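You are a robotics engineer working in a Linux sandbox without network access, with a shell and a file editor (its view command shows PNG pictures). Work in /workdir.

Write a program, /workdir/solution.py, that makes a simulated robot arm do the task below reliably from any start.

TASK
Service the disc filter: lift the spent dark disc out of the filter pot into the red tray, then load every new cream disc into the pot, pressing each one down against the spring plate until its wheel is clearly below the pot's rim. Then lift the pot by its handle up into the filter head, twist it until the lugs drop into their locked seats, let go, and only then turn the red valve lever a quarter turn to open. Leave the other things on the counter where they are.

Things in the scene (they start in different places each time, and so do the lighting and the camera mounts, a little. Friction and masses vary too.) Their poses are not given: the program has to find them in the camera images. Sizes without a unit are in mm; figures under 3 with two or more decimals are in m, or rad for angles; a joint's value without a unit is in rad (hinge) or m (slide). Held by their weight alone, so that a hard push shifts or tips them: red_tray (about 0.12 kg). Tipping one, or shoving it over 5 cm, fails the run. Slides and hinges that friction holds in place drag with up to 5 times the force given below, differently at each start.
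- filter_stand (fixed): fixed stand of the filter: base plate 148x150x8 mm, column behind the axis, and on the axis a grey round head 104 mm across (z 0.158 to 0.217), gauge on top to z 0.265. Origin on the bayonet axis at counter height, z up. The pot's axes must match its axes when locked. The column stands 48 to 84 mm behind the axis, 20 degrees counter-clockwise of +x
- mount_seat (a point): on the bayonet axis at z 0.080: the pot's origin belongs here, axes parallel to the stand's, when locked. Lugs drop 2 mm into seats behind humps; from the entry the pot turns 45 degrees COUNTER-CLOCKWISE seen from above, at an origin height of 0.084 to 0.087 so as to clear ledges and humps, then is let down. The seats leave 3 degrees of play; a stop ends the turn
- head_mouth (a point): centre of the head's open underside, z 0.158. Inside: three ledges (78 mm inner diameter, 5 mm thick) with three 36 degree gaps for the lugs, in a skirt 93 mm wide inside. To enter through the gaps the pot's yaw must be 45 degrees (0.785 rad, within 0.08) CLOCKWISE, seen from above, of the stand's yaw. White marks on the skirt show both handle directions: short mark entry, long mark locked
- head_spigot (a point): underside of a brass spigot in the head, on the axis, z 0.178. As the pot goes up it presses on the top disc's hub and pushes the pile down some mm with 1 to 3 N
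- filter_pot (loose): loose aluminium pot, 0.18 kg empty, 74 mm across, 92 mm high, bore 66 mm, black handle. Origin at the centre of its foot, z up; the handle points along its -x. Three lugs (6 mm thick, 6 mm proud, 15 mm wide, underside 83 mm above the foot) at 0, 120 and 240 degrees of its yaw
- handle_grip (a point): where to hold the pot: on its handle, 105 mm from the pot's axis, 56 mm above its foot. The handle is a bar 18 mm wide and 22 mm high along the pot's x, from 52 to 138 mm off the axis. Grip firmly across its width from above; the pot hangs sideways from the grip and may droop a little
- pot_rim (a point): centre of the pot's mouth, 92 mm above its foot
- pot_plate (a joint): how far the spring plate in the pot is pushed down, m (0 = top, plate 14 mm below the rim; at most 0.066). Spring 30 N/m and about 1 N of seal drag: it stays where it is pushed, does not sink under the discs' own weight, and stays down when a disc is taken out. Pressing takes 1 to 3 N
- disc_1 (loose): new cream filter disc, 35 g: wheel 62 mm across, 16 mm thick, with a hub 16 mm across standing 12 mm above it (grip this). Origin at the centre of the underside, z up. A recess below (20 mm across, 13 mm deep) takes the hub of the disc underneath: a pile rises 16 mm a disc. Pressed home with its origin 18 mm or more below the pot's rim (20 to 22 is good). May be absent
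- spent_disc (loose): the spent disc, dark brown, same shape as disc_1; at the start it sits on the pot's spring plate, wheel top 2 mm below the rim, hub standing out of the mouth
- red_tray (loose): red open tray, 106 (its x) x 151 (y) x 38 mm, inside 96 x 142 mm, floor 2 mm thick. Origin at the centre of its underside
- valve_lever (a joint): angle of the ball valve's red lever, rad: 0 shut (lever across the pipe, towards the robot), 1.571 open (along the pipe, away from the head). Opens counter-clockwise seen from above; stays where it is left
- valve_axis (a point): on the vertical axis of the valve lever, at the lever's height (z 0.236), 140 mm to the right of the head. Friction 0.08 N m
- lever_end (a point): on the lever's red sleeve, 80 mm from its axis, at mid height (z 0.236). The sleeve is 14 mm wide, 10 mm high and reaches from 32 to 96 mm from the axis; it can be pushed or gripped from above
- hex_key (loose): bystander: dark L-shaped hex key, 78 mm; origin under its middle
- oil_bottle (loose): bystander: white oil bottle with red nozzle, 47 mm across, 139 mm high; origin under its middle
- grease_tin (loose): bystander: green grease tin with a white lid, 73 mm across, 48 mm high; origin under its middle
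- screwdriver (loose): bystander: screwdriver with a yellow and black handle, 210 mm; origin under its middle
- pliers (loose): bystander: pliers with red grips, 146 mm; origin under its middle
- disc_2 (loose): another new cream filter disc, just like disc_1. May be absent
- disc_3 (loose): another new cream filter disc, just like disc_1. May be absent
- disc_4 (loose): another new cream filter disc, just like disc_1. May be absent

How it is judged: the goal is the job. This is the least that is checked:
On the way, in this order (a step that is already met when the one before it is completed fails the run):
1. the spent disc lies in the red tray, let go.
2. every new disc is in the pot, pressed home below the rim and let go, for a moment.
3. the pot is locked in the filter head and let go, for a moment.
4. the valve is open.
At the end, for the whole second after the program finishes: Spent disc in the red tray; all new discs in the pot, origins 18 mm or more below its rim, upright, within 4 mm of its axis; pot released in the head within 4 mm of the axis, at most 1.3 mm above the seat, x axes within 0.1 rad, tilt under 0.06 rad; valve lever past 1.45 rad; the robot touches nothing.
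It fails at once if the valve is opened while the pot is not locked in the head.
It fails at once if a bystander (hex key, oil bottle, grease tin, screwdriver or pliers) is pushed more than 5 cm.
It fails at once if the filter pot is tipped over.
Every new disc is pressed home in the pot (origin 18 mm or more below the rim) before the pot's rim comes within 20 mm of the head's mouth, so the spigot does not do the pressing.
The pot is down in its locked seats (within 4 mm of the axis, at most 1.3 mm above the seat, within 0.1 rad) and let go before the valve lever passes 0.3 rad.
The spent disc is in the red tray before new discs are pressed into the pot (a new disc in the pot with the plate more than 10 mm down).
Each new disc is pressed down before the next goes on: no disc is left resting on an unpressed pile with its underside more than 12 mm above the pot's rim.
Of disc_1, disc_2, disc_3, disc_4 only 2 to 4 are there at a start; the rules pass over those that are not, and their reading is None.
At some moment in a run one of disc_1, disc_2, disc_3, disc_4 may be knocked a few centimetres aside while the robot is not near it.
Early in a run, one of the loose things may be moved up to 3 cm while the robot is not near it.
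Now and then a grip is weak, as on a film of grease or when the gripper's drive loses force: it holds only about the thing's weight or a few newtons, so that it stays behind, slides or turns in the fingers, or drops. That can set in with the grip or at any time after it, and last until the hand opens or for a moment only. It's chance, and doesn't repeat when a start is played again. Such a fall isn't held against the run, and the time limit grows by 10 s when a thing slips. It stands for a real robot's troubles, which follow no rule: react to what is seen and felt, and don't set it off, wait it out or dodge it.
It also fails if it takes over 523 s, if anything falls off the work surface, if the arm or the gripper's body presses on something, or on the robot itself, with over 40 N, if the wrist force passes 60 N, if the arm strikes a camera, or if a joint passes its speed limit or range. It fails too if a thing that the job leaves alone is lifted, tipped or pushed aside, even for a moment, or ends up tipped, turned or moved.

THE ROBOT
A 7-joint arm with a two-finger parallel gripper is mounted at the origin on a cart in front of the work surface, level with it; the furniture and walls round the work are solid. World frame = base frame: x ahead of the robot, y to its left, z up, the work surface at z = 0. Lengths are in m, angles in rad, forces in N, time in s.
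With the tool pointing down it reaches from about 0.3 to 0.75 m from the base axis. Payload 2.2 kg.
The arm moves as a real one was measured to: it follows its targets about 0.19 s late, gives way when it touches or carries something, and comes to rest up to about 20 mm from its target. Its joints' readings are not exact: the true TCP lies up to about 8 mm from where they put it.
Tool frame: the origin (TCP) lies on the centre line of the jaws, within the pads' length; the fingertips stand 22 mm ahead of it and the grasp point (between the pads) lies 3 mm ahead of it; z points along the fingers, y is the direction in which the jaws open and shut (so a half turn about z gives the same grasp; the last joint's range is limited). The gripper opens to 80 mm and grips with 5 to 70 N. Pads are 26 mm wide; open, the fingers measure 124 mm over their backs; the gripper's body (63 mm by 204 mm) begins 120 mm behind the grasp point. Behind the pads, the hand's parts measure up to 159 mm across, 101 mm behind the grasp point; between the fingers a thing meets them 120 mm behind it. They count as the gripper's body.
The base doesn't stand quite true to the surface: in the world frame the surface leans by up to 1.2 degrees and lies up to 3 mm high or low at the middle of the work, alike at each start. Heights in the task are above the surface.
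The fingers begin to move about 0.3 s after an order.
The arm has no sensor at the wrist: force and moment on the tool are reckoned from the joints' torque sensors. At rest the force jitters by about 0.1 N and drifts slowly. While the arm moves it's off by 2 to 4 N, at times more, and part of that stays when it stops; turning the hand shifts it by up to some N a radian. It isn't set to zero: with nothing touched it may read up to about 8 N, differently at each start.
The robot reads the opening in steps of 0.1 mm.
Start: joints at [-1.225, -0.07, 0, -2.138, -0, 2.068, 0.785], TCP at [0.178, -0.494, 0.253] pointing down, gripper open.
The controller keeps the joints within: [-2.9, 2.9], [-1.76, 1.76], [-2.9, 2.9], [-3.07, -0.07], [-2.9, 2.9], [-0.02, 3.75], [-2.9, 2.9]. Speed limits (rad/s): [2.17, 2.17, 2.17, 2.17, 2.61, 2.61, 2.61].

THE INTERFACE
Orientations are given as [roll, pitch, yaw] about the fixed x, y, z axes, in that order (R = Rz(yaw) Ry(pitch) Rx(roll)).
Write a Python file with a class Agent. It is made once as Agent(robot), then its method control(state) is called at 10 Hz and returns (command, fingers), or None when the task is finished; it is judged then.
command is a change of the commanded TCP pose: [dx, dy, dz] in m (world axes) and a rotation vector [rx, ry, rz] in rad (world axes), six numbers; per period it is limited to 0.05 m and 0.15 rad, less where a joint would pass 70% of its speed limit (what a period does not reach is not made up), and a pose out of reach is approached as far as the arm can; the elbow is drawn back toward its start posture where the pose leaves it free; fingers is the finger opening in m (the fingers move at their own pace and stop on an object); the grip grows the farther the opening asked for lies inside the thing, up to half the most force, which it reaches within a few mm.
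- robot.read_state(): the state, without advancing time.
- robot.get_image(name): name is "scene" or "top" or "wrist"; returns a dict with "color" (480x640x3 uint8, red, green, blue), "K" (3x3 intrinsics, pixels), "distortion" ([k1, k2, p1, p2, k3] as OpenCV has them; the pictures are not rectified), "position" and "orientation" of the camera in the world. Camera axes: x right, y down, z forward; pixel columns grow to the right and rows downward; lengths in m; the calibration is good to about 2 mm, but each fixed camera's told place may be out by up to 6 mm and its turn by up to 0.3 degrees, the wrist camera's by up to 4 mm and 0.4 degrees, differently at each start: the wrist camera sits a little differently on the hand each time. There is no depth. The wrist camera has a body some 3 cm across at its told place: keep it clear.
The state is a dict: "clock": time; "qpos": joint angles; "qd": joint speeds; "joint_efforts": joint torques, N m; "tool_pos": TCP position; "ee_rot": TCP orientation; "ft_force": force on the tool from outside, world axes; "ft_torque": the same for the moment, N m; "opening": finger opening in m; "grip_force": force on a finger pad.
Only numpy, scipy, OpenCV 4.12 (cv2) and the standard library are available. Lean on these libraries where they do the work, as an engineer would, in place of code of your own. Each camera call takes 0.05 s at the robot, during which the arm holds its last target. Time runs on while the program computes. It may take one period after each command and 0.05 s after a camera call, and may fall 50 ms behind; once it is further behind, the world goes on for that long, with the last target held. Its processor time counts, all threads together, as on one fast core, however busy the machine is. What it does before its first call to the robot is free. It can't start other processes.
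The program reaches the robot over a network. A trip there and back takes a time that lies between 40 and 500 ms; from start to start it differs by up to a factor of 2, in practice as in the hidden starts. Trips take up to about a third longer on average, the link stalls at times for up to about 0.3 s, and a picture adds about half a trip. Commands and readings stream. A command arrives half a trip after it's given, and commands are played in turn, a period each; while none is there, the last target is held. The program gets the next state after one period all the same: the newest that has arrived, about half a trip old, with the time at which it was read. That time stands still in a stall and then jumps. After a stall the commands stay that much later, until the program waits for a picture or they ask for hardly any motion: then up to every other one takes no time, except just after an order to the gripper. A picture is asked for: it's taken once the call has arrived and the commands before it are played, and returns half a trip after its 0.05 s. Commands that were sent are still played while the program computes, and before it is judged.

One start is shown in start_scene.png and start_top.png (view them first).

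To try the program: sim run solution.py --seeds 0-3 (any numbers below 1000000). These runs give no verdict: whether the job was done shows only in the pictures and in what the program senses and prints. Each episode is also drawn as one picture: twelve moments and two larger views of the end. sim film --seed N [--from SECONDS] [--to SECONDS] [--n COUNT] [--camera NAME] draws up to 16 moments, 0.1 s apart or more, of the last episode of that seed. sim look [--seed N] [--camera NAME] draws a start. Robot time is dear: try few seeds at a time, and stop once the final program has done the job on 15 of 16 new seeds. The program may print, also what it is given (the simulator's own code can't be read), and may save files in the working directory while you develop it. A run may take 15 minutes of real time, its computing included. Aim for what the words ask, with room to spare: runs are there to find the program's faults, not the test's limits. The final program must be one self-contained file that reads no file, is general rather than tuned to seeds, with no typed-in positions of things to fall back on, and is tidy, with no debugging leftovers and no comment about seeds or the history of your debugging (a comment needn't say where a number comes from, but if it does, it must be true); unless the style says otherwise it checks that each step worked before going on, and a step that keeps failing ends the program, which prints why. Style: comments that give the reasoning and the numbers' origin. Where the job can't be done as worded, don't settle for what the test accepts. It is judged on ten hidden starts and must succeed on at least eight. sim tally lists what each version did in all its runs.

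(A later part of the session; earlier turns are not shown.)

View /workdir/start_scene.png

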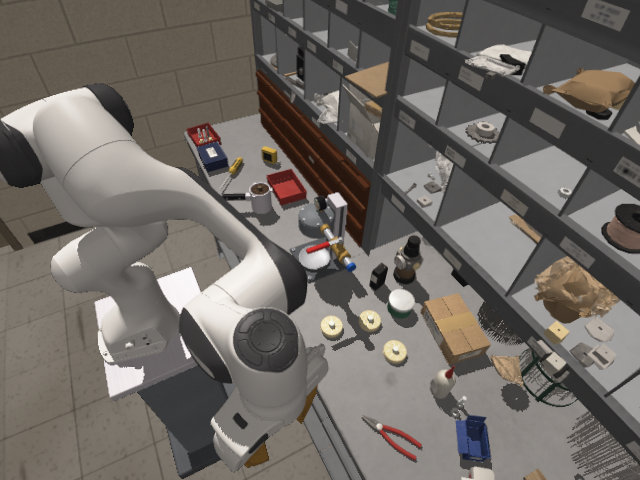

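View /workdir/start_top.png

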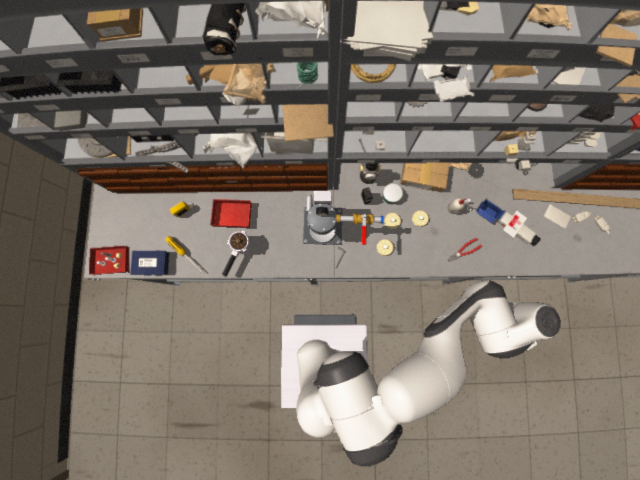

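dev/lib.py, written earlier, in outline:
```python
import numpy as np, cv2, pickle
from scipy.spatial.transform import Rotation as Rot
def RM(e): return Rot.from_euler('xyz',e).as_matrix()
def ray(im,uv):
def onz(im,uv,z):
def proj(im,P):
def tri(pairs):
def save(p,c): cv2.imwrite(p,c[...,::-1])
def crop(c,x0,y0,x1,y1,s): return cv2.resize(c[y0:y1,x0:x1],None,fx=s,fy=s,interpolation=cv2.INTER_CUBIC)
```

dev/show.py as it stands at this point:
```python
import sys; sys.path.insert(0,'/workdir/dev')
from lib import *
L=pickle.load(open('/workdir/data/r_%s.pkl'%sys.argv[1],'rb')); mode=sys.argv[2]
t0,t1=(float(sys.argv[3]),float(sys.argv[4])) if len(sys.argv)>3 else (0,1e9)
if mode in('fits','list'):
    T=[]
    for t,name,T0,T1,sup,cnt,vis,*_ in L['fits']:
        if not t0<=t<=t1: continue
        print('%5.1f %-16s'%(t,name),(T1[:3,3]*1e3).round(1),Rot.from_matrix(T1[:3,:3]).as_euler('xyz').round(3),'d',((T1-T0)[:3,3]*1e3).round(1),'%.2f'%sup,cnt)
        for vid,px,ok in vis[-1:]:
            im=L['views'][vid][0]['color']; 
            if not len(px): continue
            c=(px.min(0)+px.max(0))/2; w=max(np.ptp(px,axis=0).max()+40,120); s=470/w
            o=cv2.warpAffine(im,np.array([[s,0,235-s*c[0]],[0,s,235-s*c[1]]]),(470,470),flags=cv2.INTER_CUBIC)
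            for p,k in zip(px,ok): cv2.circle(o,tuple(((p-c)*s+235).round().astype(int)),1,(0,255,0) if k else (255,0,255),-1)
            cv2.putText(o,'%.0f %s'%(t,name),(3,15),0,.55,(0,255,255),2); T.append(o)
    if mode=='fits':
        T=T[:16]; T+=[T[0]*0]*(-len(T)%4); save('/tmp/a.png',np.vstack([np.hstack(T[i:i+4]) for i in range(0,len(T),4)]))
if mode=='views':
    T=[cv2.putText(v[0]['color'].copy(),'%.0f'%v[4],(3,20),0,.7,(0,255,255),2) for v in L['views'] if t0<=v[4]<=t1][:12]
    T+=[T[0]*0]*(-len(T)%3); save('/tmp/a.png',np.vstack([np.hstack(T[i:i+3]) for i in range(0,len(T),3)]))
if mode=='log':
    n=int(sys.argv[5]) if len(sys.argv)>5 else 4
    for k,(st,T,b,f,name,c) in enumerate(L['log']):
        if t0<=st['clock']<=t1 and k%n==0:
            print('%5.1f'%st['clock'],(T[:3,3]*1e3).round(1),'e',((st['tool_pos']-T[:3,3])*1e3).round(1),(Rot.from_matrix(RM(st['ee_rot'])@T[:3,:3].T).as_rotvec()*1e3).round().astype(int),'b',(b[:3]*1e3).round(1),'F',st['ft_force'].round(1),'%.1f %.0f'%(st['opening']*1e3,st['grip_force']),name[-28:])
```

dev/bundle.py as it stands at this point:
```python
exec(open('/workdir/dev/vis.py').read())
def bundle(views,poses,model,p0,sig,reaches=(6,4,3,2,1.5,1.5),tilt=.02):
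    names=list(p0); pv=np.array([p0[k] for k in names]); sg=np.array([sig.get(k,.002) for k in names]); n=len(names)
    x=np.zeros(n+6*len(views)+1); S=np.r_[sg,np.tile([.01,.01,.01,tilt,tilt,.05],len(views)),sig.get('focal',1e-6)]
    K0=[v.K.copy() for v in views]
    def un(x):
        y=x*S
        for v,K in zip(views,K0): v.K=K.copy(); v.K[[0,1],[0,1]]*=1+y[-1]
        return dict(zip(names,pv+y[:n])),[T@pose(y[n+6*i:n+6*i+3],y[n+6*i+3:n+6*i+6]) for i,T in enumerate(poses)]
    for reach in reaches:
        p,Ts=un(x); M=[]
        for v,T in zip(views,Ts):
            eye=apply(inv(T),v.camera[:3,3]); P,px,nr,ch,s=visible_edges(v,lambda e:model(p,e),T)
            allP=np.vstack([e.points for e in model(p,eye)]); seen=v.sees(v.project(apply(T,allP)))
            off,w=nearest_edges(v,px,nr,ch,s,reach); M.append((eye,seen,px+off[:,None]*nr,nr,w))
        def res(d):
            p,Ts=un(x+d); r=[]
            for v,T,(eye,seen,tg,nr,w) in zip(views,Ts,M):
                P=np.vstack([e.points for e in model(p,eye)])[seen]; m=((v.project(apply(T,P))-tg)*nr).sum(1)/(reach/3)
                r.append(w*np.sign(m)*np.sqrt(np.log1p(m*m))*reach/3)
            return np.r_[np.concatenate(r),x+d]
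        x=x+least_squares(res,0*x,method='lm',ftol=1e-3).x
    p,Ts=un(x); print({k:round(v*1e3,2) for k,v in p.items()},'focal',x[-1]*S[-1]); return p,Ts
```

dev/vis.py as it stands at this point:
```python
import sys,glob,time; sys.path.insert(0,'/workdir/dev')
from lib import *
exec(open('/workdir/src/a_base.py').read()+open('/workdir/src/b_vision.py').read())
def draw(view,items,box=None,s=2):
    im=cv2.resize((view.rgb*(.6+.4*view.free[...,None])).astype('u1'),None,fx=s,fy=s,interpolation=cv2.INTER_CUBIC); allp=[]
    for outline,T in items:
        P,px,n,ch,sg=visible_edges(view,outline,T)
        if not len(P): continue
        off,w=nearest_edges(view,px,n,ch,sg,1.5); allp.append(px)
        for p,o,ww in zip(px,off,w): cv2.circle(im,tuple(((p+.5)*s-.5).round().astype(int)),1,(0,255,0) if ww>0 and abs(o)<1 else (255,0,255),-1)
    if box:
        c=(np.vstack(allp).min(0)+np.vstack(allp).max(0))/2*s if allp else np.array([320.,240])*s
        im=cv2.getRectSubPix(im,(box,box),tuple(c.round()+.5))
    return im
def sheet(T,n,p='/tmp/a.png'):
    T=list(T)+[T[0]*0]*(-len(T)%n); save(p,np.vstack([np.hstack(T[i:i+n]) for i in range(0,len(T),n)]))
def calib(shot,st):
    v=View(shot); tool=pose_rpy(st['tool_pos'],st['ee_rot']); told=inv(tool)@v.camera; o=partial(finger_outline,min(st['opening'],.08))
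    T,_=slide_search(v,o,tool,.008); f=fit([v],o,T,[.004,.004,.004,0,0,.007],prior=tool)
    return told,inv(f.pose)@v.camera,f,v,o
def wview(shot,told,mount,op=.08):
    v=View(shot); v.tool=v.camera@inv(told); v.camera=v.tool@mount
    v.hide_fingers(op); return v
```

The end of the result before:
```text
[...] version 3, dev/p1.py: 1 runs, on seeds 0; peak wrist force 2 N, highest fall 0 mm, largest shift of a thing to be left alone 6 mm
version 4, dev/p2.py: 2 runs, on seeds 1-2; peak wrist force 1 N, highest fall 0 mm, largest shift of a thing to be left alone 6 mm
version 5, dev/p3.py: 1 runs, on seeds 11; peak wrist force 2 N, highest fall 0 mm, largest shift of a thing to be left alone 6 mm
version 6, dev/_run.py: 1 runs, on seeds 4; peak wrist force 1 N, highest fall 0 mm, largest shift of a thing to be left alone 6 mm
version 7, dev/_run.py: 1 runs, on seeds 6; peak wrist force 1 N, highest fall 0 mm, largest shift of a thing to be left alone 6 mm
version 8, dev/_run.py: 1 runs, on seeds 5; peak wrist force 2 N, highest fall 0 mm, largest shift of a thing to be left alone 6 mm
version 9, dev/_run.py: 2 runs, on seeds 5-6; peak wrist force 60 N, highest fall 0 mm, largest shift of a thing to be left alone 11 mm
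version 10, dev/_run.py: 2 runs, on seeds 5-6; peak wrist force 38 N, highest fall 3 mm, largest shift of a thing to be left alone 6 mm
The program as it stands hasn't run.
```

```bash
cd /workdir && cat > /tmp/pk.py <<'E'
import sys,pickle,numpy as np
for i in sys.argv[1:]:
    L=pickle.load(open('/workdir/data/r_%s.pkl'%i,'rb'))
    F=np.array([l[0]['ft_force'] for l in L['log']]); F=F-F[3]
    n=np.linalg.norm(F,axis=1); t=np.array([l[0]['clock'] for l in L['log']])
    print(i); m=n.copy()
    for _ in range(8):
        k=m.argmax(); print(' %.1f'%t[k],F[k].round(1),L['log'][k][4][-40:]); m[abs(t-t[k])<4]=0
E
python3 /tmp/pk.py 226835 234626; sed -n 310,320p src/c_task.py
```

```text
226835
 53.6 [ -6.2 -16.6 -11.8] isc/take_from_counter/travel/move/follow
 10.7 [ 1.6 -9.3 -0.1] e_spent/take_from_pot/travel/move/follow
 24.3 [ 5.3 -7.7  0.3] remove_spent/park/travel/move/follow
 168.3 [-0.9 -9.2 -0.1] load_disc/insert/move/follow
 212.2 [ 0.2  2.3 -7.7] lock_pot/settle/follow
 35.7 [ 5.5 -5.7  0.6] ove_spent/take_from_pot/look/hold/follow
 74.2 [ 1.  -7.8  0.3] load_disc/insert/arrive/settle/follow
 182.1 [ 0.5 -6.9  3.7] load_disc/insert/press/push/follow
234626
 35.6 [-12.1 -19.6 -31.2] isc/take_from_counter/travel/move/follow
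 101.4 [-6.5 -7.9 -0.9] load_disc/insert/move/follow
 187.1 [-7.  -7.5 -0.2] load_disc/insert/move/follow
 12.1 [-5.5 -8.5  0.7] e_spent/take_from_pot/travel/move/follow
 157.8 [-5.7 -6.8  3.5] load_disc/insert/press/move/follow
 58.0 [-6.2 -7.  -0.2] load_disc/insert/move/follow
 25.9 [-3.6 -8.7  0.1] remove_spent/look/hold/follow
 96.9 [-6.6 -6.5 -1.2] load_disc/insert/arrive/settle/follow
        self.stand = self.measure("the stand", [view], stand_outline, max(starts, key=lambda s: s[1])[0],
                                  spread(0.005, 0.006, 0.008, 0.03), least=0.45)

    # -------------------------------------------------------------- discs

    def take(self, grasp):
        """Comes down on a hub, grips it, and lifts it clear.  Returns nothing if all went well."""
        self.fingers = HUB_OPENING
        yield from self.move(grasp @ shift(z=-0.014), speed=0.1)
        yield from self.settle(0.003)
        yield from self.push(grasp, limit=9, speed=0.02, tolerance=0.001)
```

```bash
cd /workdir && python3 dev/show.py 234626 log 31 39 2; sim film --seed 6 --from 33.5 --to 36.5 --n 12
```

```text
 31.2 [588.8 380.7  51.2] e [ 0.1 -0.6 -0.4] [0 0 0] b [0.3 1.  0.5] F [-2.9 -2.3  1.7] 11.7 35 ove_spent/let_go/hold/follow
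 31.4 [588.8 380.7  51.2] e [ 0.4 -0.5 -0. ] [ 0 -1  0] b [0.3 1.  0.5] F [-3.3 -2.1  1.8] 20.2 0 ove_spent/let_go/hold/follow
 31.6 [588.8 380.7  55.2] e [ 0.8 -0.2 -3.4] [ 1 -1  0] b [0.1 1.  0.3] F [-3.8 -2.5  1.1] 38.5 0 remove_spent/move/follow
 31.8 [588.8 380.6  75.2] e [  0.9  -0.1 -23.3] [ 1 -1  0] b [-0.   1.   0.2] F [-3.8 -2.6  0.9] 40.0 0 remove_spent/move/follow
 32.0 [588.8 380.6 111.2] e [  0.8  -0.  -59.3] [ 1 -1  0] b [-0.   1.   0.2] F [-4.  -2.3  0.8] 40.0 0 remove_spent/move/follow
 32.2 [588.8 380.5 139.2] e [  0.8   0.1 -87.3] [ 1 -1  0] b [-0.   1.   0.2] F [-4.2 -2.4  0.8] 40.0 0 remove_spent/move/follow
 32.4 [588.8 380.5 151.2] e [  0.6   0.1 -98.2] [ 1 -1  0] b [-0.   1.   0.2] F [-4.2 -2.3  0.3] 40.0 0 remove_spent/move/follow
 32.6 [588.8 380.5 151.2] e [  0.7   0.3 -84.7] [0 0 1] b [-0.   1.   0.2] F [-2.7 -1.5 -2.1] 40.0 0 emove_spent/look/hold/follow
 32.8 [588.8 380.5 157.6] e [  2.6   1.4 -61.9] [0 0 1] b [-0.   1.   0.2] F [-2.1 -1.6 -0.9] 40.0 0 m_counter/travel/move/follow
 34.9 [588.8 380.5 190.6] e [-13.5 -10.1 -75.1] [-36  55  -1] b [-0.   1.   0.2] F [ -2.7  -3.5 -16.1] 40.0 0 m_counter/travel/move/follow
 35.0 [588.8 380.5 248.8] e [ -13.5  -10.1 -133.3] [-36  55  -1] b [-0.   1.   0.2] F [ -2.7  -3.6 -16. ] 40.0 0 m_counter/travel/move/follow
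 35.2 [588.8 380.5 299.5] e [ -13.5  -10.1 -184. ] [-36  55  -1] b [-0.   1.   0.2] F [ -2.5  -3.4 -16. ] 40.0 0 m_counter/travel/move/follow
 35.4 [588.8 380.5 320. ] e [ -15.3  -11.4 -203. ] [-40  62  -1] b [-0.   1.   0.2] F [ -3.   -3.4 -21.5] 40.0 0 m_counter/travel/move/follow
 35.6 [582.5 369.9 320. ] e [ -19.9   -9.6 -194. ] [-65 106  40] b [-0.   1.   0.2] F [-13.  -15.2 -30.8] 40.0 0 m_counter/travel/move/follow
 35.9 [567.3 343.7 320. ] e [   4.8   22.3 -127.1] [-43  84 154] b [-0.   1.   0.2] F [-2.2 -0.1 -3.6] 40.0 0 m_counter/travel/move/follow
 36.0 [549.1 311.  320. ] e [ 37.5  67.9 -19.5] [  5   3 290] b [-0.   1.   0.2] F [-3.2 -1.7  2.7] 40.0 0 m_counter/travel/move/follow
 36.2 [528.1 271.8 320. ] e [ 57.  106.3  14. ] [ 11  -9 448] b [-0.   1.   0.2] F [-3.3 -2.5  0.1] 40.0 0 m_counter/travel/move/follow
 36.4 [504.2 224.  320. ] e [ 79.8 150.    3.3] [  5  -1 601] b [-0.   1.   0.2] F [-1.7 -0.8  2.1] 40.0 0 m_counter/travel/move/follow
 36.7 [478.9 168.3 320. ] e [ 98.7 183.1  -1.8] [ -4   2 723] b [-0.   1.   0.2] F [ 0.3 -1.2  0. ] 40.0 0 m_counter/travel/move/follow
 36.9 [458.1 113.4 320. ] e [106.6 208.5   2.1] [ -5   3 830] b [-0.   1.   0.2] F [-2.  -0.7 -0.3] 40.0 0 m_counter/travel/move/follow
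 37.1 [445.8  64.7 320. ] e [ 97.6 214.8   4.8] [ -3   8 866] b [-0.   1.   0.2] F [-3.  -0.8  0.4] 40.0 0 m_counter/travel/move/follow
 37.2 [440.4  18.2 320. ] e [ 82.6 223.7   5.1] [  3  13 905] b [-0.   1.   0.2] F [-2.8 -1.3 -0.4] 40.0 0 m_counter/travel/move/follow
 37.4 [435.5 -35.5 320. ] e [ 65.3 233.9   4.7] [ 16  17 943] b [-0.   1.   0.2] F [-3.5 -1.   2.1] 40.0 0 m_counter/travel/move/follow
 37.6 [431.2 -92.2 320. ] e [ 48.3 241.6   4.8] [ 29  17 973] b [-0.   1.   0.2] F [-5.2  1.3  1.3] 40.0 0 m_counter/travel/move/follow
 37.9 [ 427.5 -147.1  320. ] e [ 27.3 217.6   4.9] [ 28  11 901] b [-0.   1.   0.2] F [-5.8 -0.2  1.5] 40.0 0 m_counter/travel/move/follow
 38.1 [ 424.5 -196.   320. ] e [ 19.6 215.7   4.1] [ 13   2 906] b [-0.   1.   0.2] F [-5.   1.6  1. ] 40.0 0 m_counter/travel/move/follow
 38.3 [ 422.4 -234.2  320. ] e [ 15.  201.4   2. ] [ 10  -2 839] b [-0.   1.   0.2] F [-7.4  0.9 -1.1] 40.0 0 m_counter/travel/move/follow
 38.5 [ 421.2 -257.3  320. ] e [ 10.7 173.    1.1] [ 10  -8 724] b [-0.   1.   0.2] F [-6.7  4.6  2.4] 40.0 0 m_counter/travel/move/follow
 38.7 [ 421.  -262.   317.7] e [  0.1 120.3   2.2] [ 11 -16 502] b [-0.   1.   0.2] F [-6.2  3.  -0.3] 40.0 0 m_counter/travel/move/follow
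 38.9 [ 421.  -262.   287.8] e [-7.9 76.7 32. ] [  9 -13 318] b [-0.   1.   0.2] F [-6.1  5.3  0.9] 40.0 0 m_counter/travel/move/follow
picture: /workdir/pics/part_1_6.png
```

View /workdir/pics/part_1_6.png

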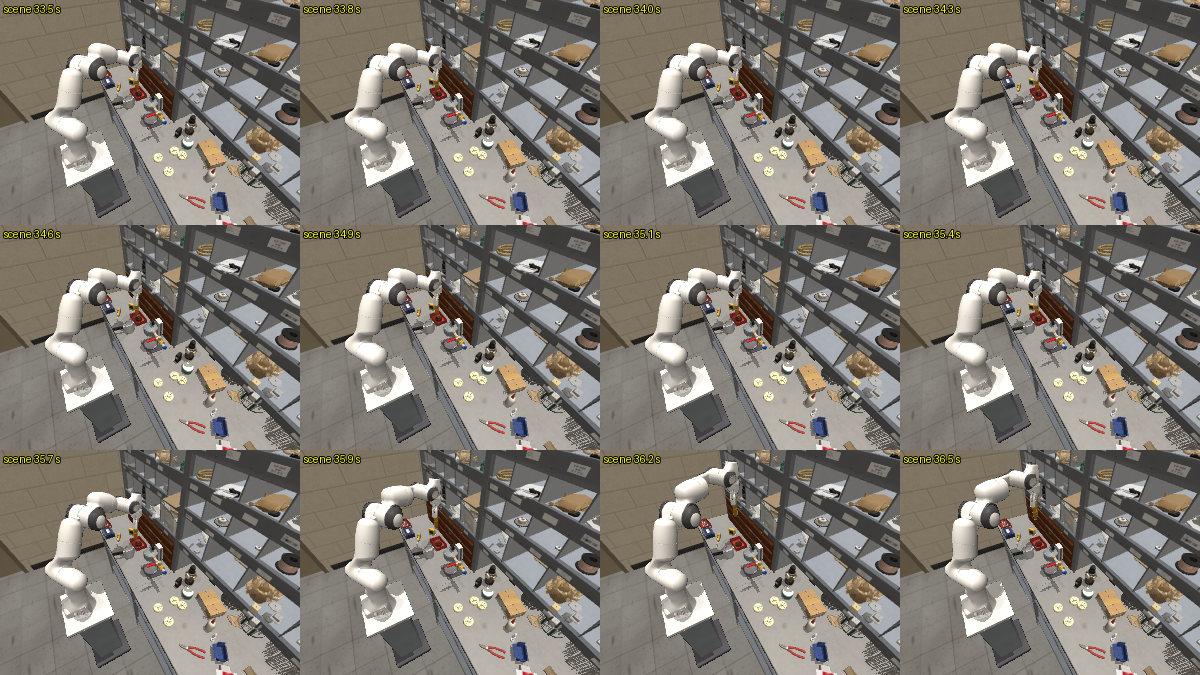

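```bash
cd /workdir && cat > /tmp/ct.py <<'E'
import sys,pickle,numpy as np
sys.path.insert(0,'dev'); from lib import *
for i,a,b in (('234626',32.4,35.9),('226835',50.5,53.9)):
    L=pickle.load(open('/workdir/data/r_%s.pkl'%i,'rb'))
    ls=[l for l in L['log'] if a<=l[0]['clock']<=b]; F0,M0=ls[0][0]['ft_force'],ls[0][0]['ft_torque']
    for l in ls:
        s=l[0]; F=s['ft_force']-F0; M=s['ft_torque']-M0
        print('%.1f'%s['clock'],s['tool_pos'].round(3),s['ee_rot'].round(2),F.round(1),M.round(2),(s['tool_pos']+np.cross(F,M)/(F@F+1e-6)).round(3))
    print(s['qpos'])
E
python3 /tmp/ct.py; sim look --seed 6 --camera scene; sim film --seed 6 --from 35 --to 35.1 --n 1 --camera top
```

```text
32.5 [0.589 0.38  0.058] [ 3.14 -0.    2.62] [0. 0. 0.] [0. 0. 0.] [0.589 0.38  0.058]
32.6 [0.59  0.381 0.066] [ 3.14 -0.    2.62] [ 0.4  0.1 -0.8] [-0.05  0.11  0.02] [0.704 0.418 0.128]
32.7 [0.591 0.381 0.081] [ 3.14 -0.    2.62] [ 0.7 -1.3 -0.4] [-0.23  0.02 -0.23] [ 0.722  0.48  -0.046]
32.8 [0.591 0.382 0.096] [ 3.14 -0.    2.62] [0.9 0.  0.5] [ 0.02 -0.14 -0.04] [ 0.651  0.421 -0.022]
34.7 [0.575 0.37  0.115] [-3.08 -0.03  2.62] [  0.4  -1.8 -14.6] [-0.85  0.62 -0.09] [0.618 0.427 0.109]
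34.9 [0.575 0.37  0.115] [-3.08 -0.03  2.62] [  0.4  -1.8 -14.7] [-0.86  0.65 -0.09] [0.62  0.428 0.11 ]
35.0 [0.575 0.37  0.115] [-3.08 -0.03  2.62] [  0.3  -1.9 -14.6] [-0.85  0.64 -0.09] [0.619 0.428 0.109]
35.0 [0.575 0.37  0.115] [-3.08 -0.03  2.62] [  0.4  -2.  -14.6] [-0.83  0.65 -0.1 ] [0.62  0.426 0.109]
35.1 [0.575 0.37  0.116] [-3.08 -0.03  2.62] [  0.5  -1.9 -14.8] [-0.86  0.65 -0.08] [0.619 0.428 0.11 ]
35.2 [0.575 0.37  0.115] [-3.08 -0.03  2.62] [  0.5  -1.7 -14.6] [-0.86  0.65 -0.09] [0.62  0.428 0.11 ]
35.3 [0.575 0.37  0.116] [-3.08 -0.03  2.62] [ -0.1  -1.7 -16.4] [-0.9   0.8   0.01] [0.623 0.424 0.11 ]
35.4 [0.574 0.369 0.117] [-3.08 -0.03  2.62] [  0.1  -1.7 -20.1] [-1.    0.99  0.05] [0.622 0.418 0.113]
35.5 [0.568 0.365 0.121] [-3.06 -0.05  2.62] [ -2.   -4.2 -28.1] [-1.68  1.62 -0.04] [0.625 0.423 0.108]
35.6 [0.563 0.36  0.126] [-3.03 -0.06  2.61] [ -9.9 -13.6 -29.4] [-2.66  2.08 -0.38] [0.62  0.425 0.077]
35.8 [0.561 0.355 0.147] [-3.02 -0.06  2.61] [-2.7 -3.7 -8. ] [-0.49  0.3  -0.01] [0.59  0.401 0.117]
35.9 [0.572 0.366 0.193] [-3.06 -0.05  2.62] [ 0.9  1.5 -2.2] [ 0.33 -0.26  0.08] [0.516 0.265 0.103]
[ 0.5626  0.5376  0.0067 -1.4293  0.0001  1.8729 -1.2698]
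50.5 [0.593 0.366 0.052] [-3.14  0.    2.62] [0. 0. 0.] [0. 0. 0.] [0.593 0.366 0.052]
50.7 [0.593 0.366 0.052] [-3.14  0.    2.62] [ 0.4  0.1 -0.8] [ 0.17 -0.12  0.09] [ 0.489  0.152 -0.031]
50.8 [0.593 0.366 0.055] [-3.14  0.    2.62] [ 0.7  0.2 -2.7] [ 0.51 -0.17  0.14] [0.537 0.178 0.03 ]
50.9 [0.594 0.366 0.06 ] [-3.14  0.    2.62] [ 1.3  0.4 -3.8] [ 0.81 -0.37  0.28] [0.516 0.155 0.01 ]
51.0 [0.594 0.367 0.072] [-3.14  0.    2.62] [ 2.   1.8 -4.1] [ 1.3  -0.6   0.46] [ 0.525  0.105 -0.077]
51.1 [0.595 0.367 0.086] [-3.14  0.    2.62] [ 3.4  1.3 -4.2] [ 1.18 -1.09  0.77] [ 0.48   0.123 -0.084]
51.1 [0.595 0.368 0.103] [-3.14  0.    2.62] [ 3.1  1.5 -1.8] [ 0.9  -0.9   0.64] [ 0.548  0.129 -0.167]
51.3 [0.588 0.362 0.116] [-3.12 -0.01  2.61] [ -1.   -1.7 -11.5] [ 0.49 -0.18  0.84] [0.563 0.327 0.124]
52.9 [0.588 0.358 0.142] [-3.11 -0.01  2.61] [ 0.3 -0.6 -6. ] [ 0.89 -0.57  0.86] [0.479 0.204 0.152]
53.0 [0.588 0.358 0.142] [-3.11 -0.01  2.61] [ 0.1 -0.8 -6. ] [ 0.9  -0.57  0.86] [0.475 0.21  0.161]
53.1 [0.588 0.358 0.142] [-3.12 -0.01  2.61] [ 0.3 -0.8 -6.1] [ 0.88 -0.6   0.87] [0.473 0.208 0.155]
53.2 [0.588 0.358 0.142] [-3.11 -0.01  2.61] [ 0.5 -0.7 -5.9] [ 0.88 -0.58  0.87] [0.474 0.202 0.153]
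53.3 [0.588 0.358 0.142] [-3.12 -0.01  2.61] [ 0.7 -0.5 -6.2] [ 0.89 -0.62  0.85] [0.48  0.202 0.142]
53.4 [0.587 0.358 0.143] [-3.11 -0.01  2.61] [ 2.2  0.8 -7.9] [ 0.92 -0.79  0.87] [0.505 0.222 0.106]
53.5 [0.586 0.357 0.145] [-3.11 -0.02  2.61] [-0.1 -2.4 -9.3] [ 0.17 -0.4   0.84] [0.525 0.341 0.149]
53.5 [0.583 0.355 0.148] [-3.1  -0.02  2.61] [ -2.3  -4.  -12.7] [-0.06  0.1   0.82] [0.572 0.369 0.146]
53.6 [0.578 0.349 0.161] [-3.08 -0.03  2.61] [ -7.  -10.1 -12.9] [-1.11  0.72  0.89] [0.58  0.414 0.109]
53.8 [0.578 0.345 0.185] [-3.07 -0.03  2.61] [ -6.1 -11.5  -8.9] [-1.08  0.45  0.91] [0.552 0.406 0.124]
53.9 [0.584 0.348 0.227] [-3.09 -0.02  2.61] [ 1.9  2.1 -2.1] [ 1.15 -0.52  0.39] [ 0.564  0.097 -0.043]
[ 0.5591  0.4772 -0.0243 -1.443   0.0049  1.8666 -1.286 ]
picture: /workdir/pics/look_4.png
picture: /workdir/pics/part_2_6.png
```

View /workdir/pics/look_4.png

View /workdir/start_top.png

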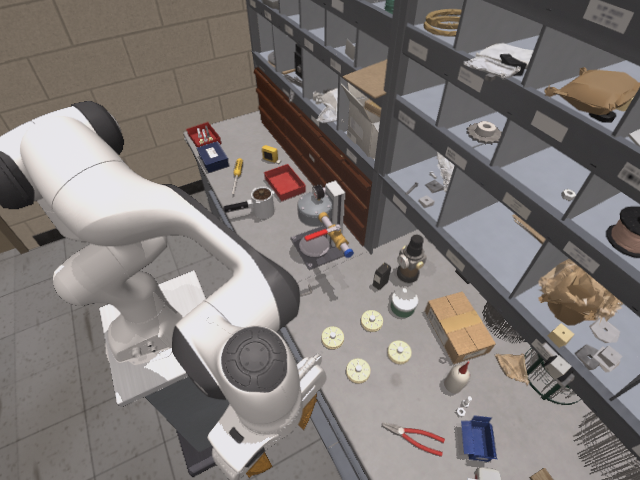

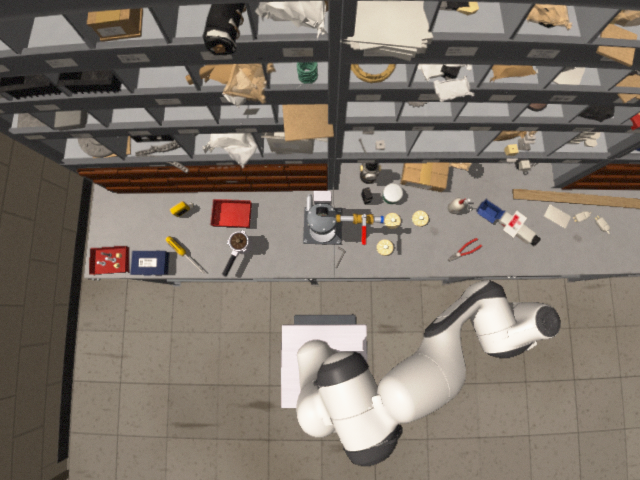

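```bash
cd /workdir && cat > /tmp/sh.py <<'E'
exec(open('/workdir/dev/vis.py').read())
D=pickle.load(open('data/s_234626.pkl','rb')); print(type(D), D.keys() if isinstance(D,dict) else [type(x) for x in D])
E
python3 /tmp/sh.py; cat dev/p0.py
```

```text
<class 'tuple'> [<class 'dict'>, <class 'dict'>]
import numpy as np, pickle, os
class Agent:
    def __init__(s, robot):
        s.r=robot; s.n=0
    def control(s, st):
        d={}
        for n in ('scene','top','wrist'):
            d[n]=s.r.get_image(n)
        k=len([f for f in os.listdir('/workdir/data') if f.startswith('s_')])
        nm='s_%d.pkl'%int(abs(d['top']['position'][0])*1e6)
        print(nm,s.r.read_state()['clock'], d['wrist']['K'][0], d['wrist']['distortion'][0])
        pickle.dump((st,d),open('/workdir/data/'+nm,'wb'))
        return None
```

```bash
cd /workdir && cat > /tmp/sh.py <<'E'
exec(open('/workdir/dev/vis.py').read())
st,d=pickle.load(open('data/s_234626.pkl','rb'))
T=[]
# orthophotos on planes x=const, both cameras
for X in (0.62,0.66,0.70):
  row=[]
  for n in('scene','top'):
    v=View(d[n]); y,z=np.meshgrid(np.arange(.7,-.6,-.002),np.arange(.8,0,-.002))
    px=v.project(np.c_[np.full(y.size,X),y.ravel(),z.ravel()]).reshape(*y.shape,2).astype('f4')
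    im=cv2.remap(v.rgb,px,None,cv2.INTER_LINEAR).astype('u1')
    for zz in np.arange(0,.8,.1): cv2.putText(im,'%.1f'%zz,(0,int((.8-zz)/.002)),0,.4,(255,255,0),1); cv2.line(im,(25,int((.8-zz)/.002)),(35,int((.8-zz)/.002)),(255,255,0))
    for yy in np.arange(-.5,.7,.1): cv2.putText(im,'%.1f'%yy,(int((.7-yy)/.002),395),0,.4,(255,255,0),1)
    row.append(im)
  T.append(np.hstack(row))
save('/tmp/a.png',np.vstack(T)); print(d['scene']['position'],d['top']['position'])
E
python3 /tmp/sh.py
```

View /tmp/a.png

```text
[ 0.1642 -0.6822  0.9999] [ 0.2346 -0.0225  1.4696]
```

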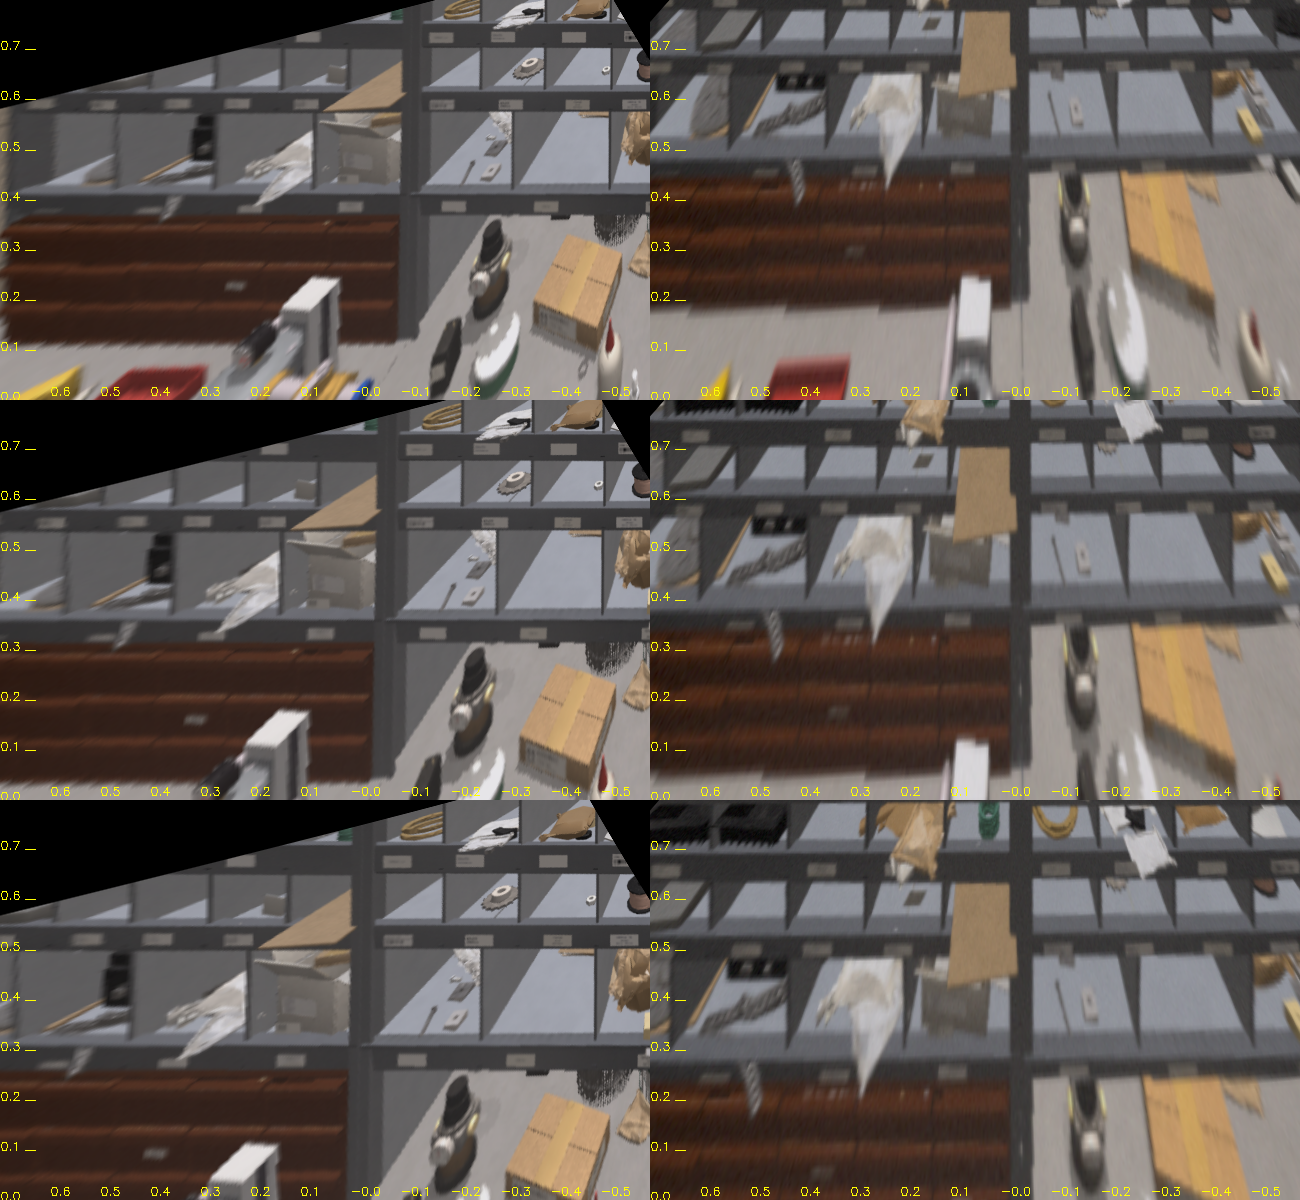

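```bash
cd /workdir && cat > /tmp/sh.py <<'E'
exec(open('/workdir/dev/vis.py').read())
T=[]
for f in sorted(glob.glob('data/s_*.pkl'))[:8]:
  st,d=pickle.load(open(f,'rb')); X=0.63
  for n in('scene','top'):
    v=View(d[n]); y,z=np.meshgrid(np.arange(.7,-.6,-.002),np.arange(.85,.25,-.002))
    px=v.project(np.c_[np.full(y.size,X),y.ravel(),z.ravel()]).reshape(*y.shape,2).astype('f4')
    im=cv2.remap(v.rgb,px,None,cv2.INTER_LINEAR).astype('u1')
    for zz in np.arange(0.3,.8,.1): cv2.putText(im,'%.1f'%zz,(0,int((.85-zz)/.002)),0,.4,(255,255,0),1)
    for yy in np.arange(-.5,.7,.1): cv2.putText(im,'%.1f'%yy,(int((.7-yy)/.002),295),0,.4,(255,255,0),1)
    T.append(im)
sheet(T[:10],2)
E
python3 /tmp/sh.py
```

View /tmp/a.png

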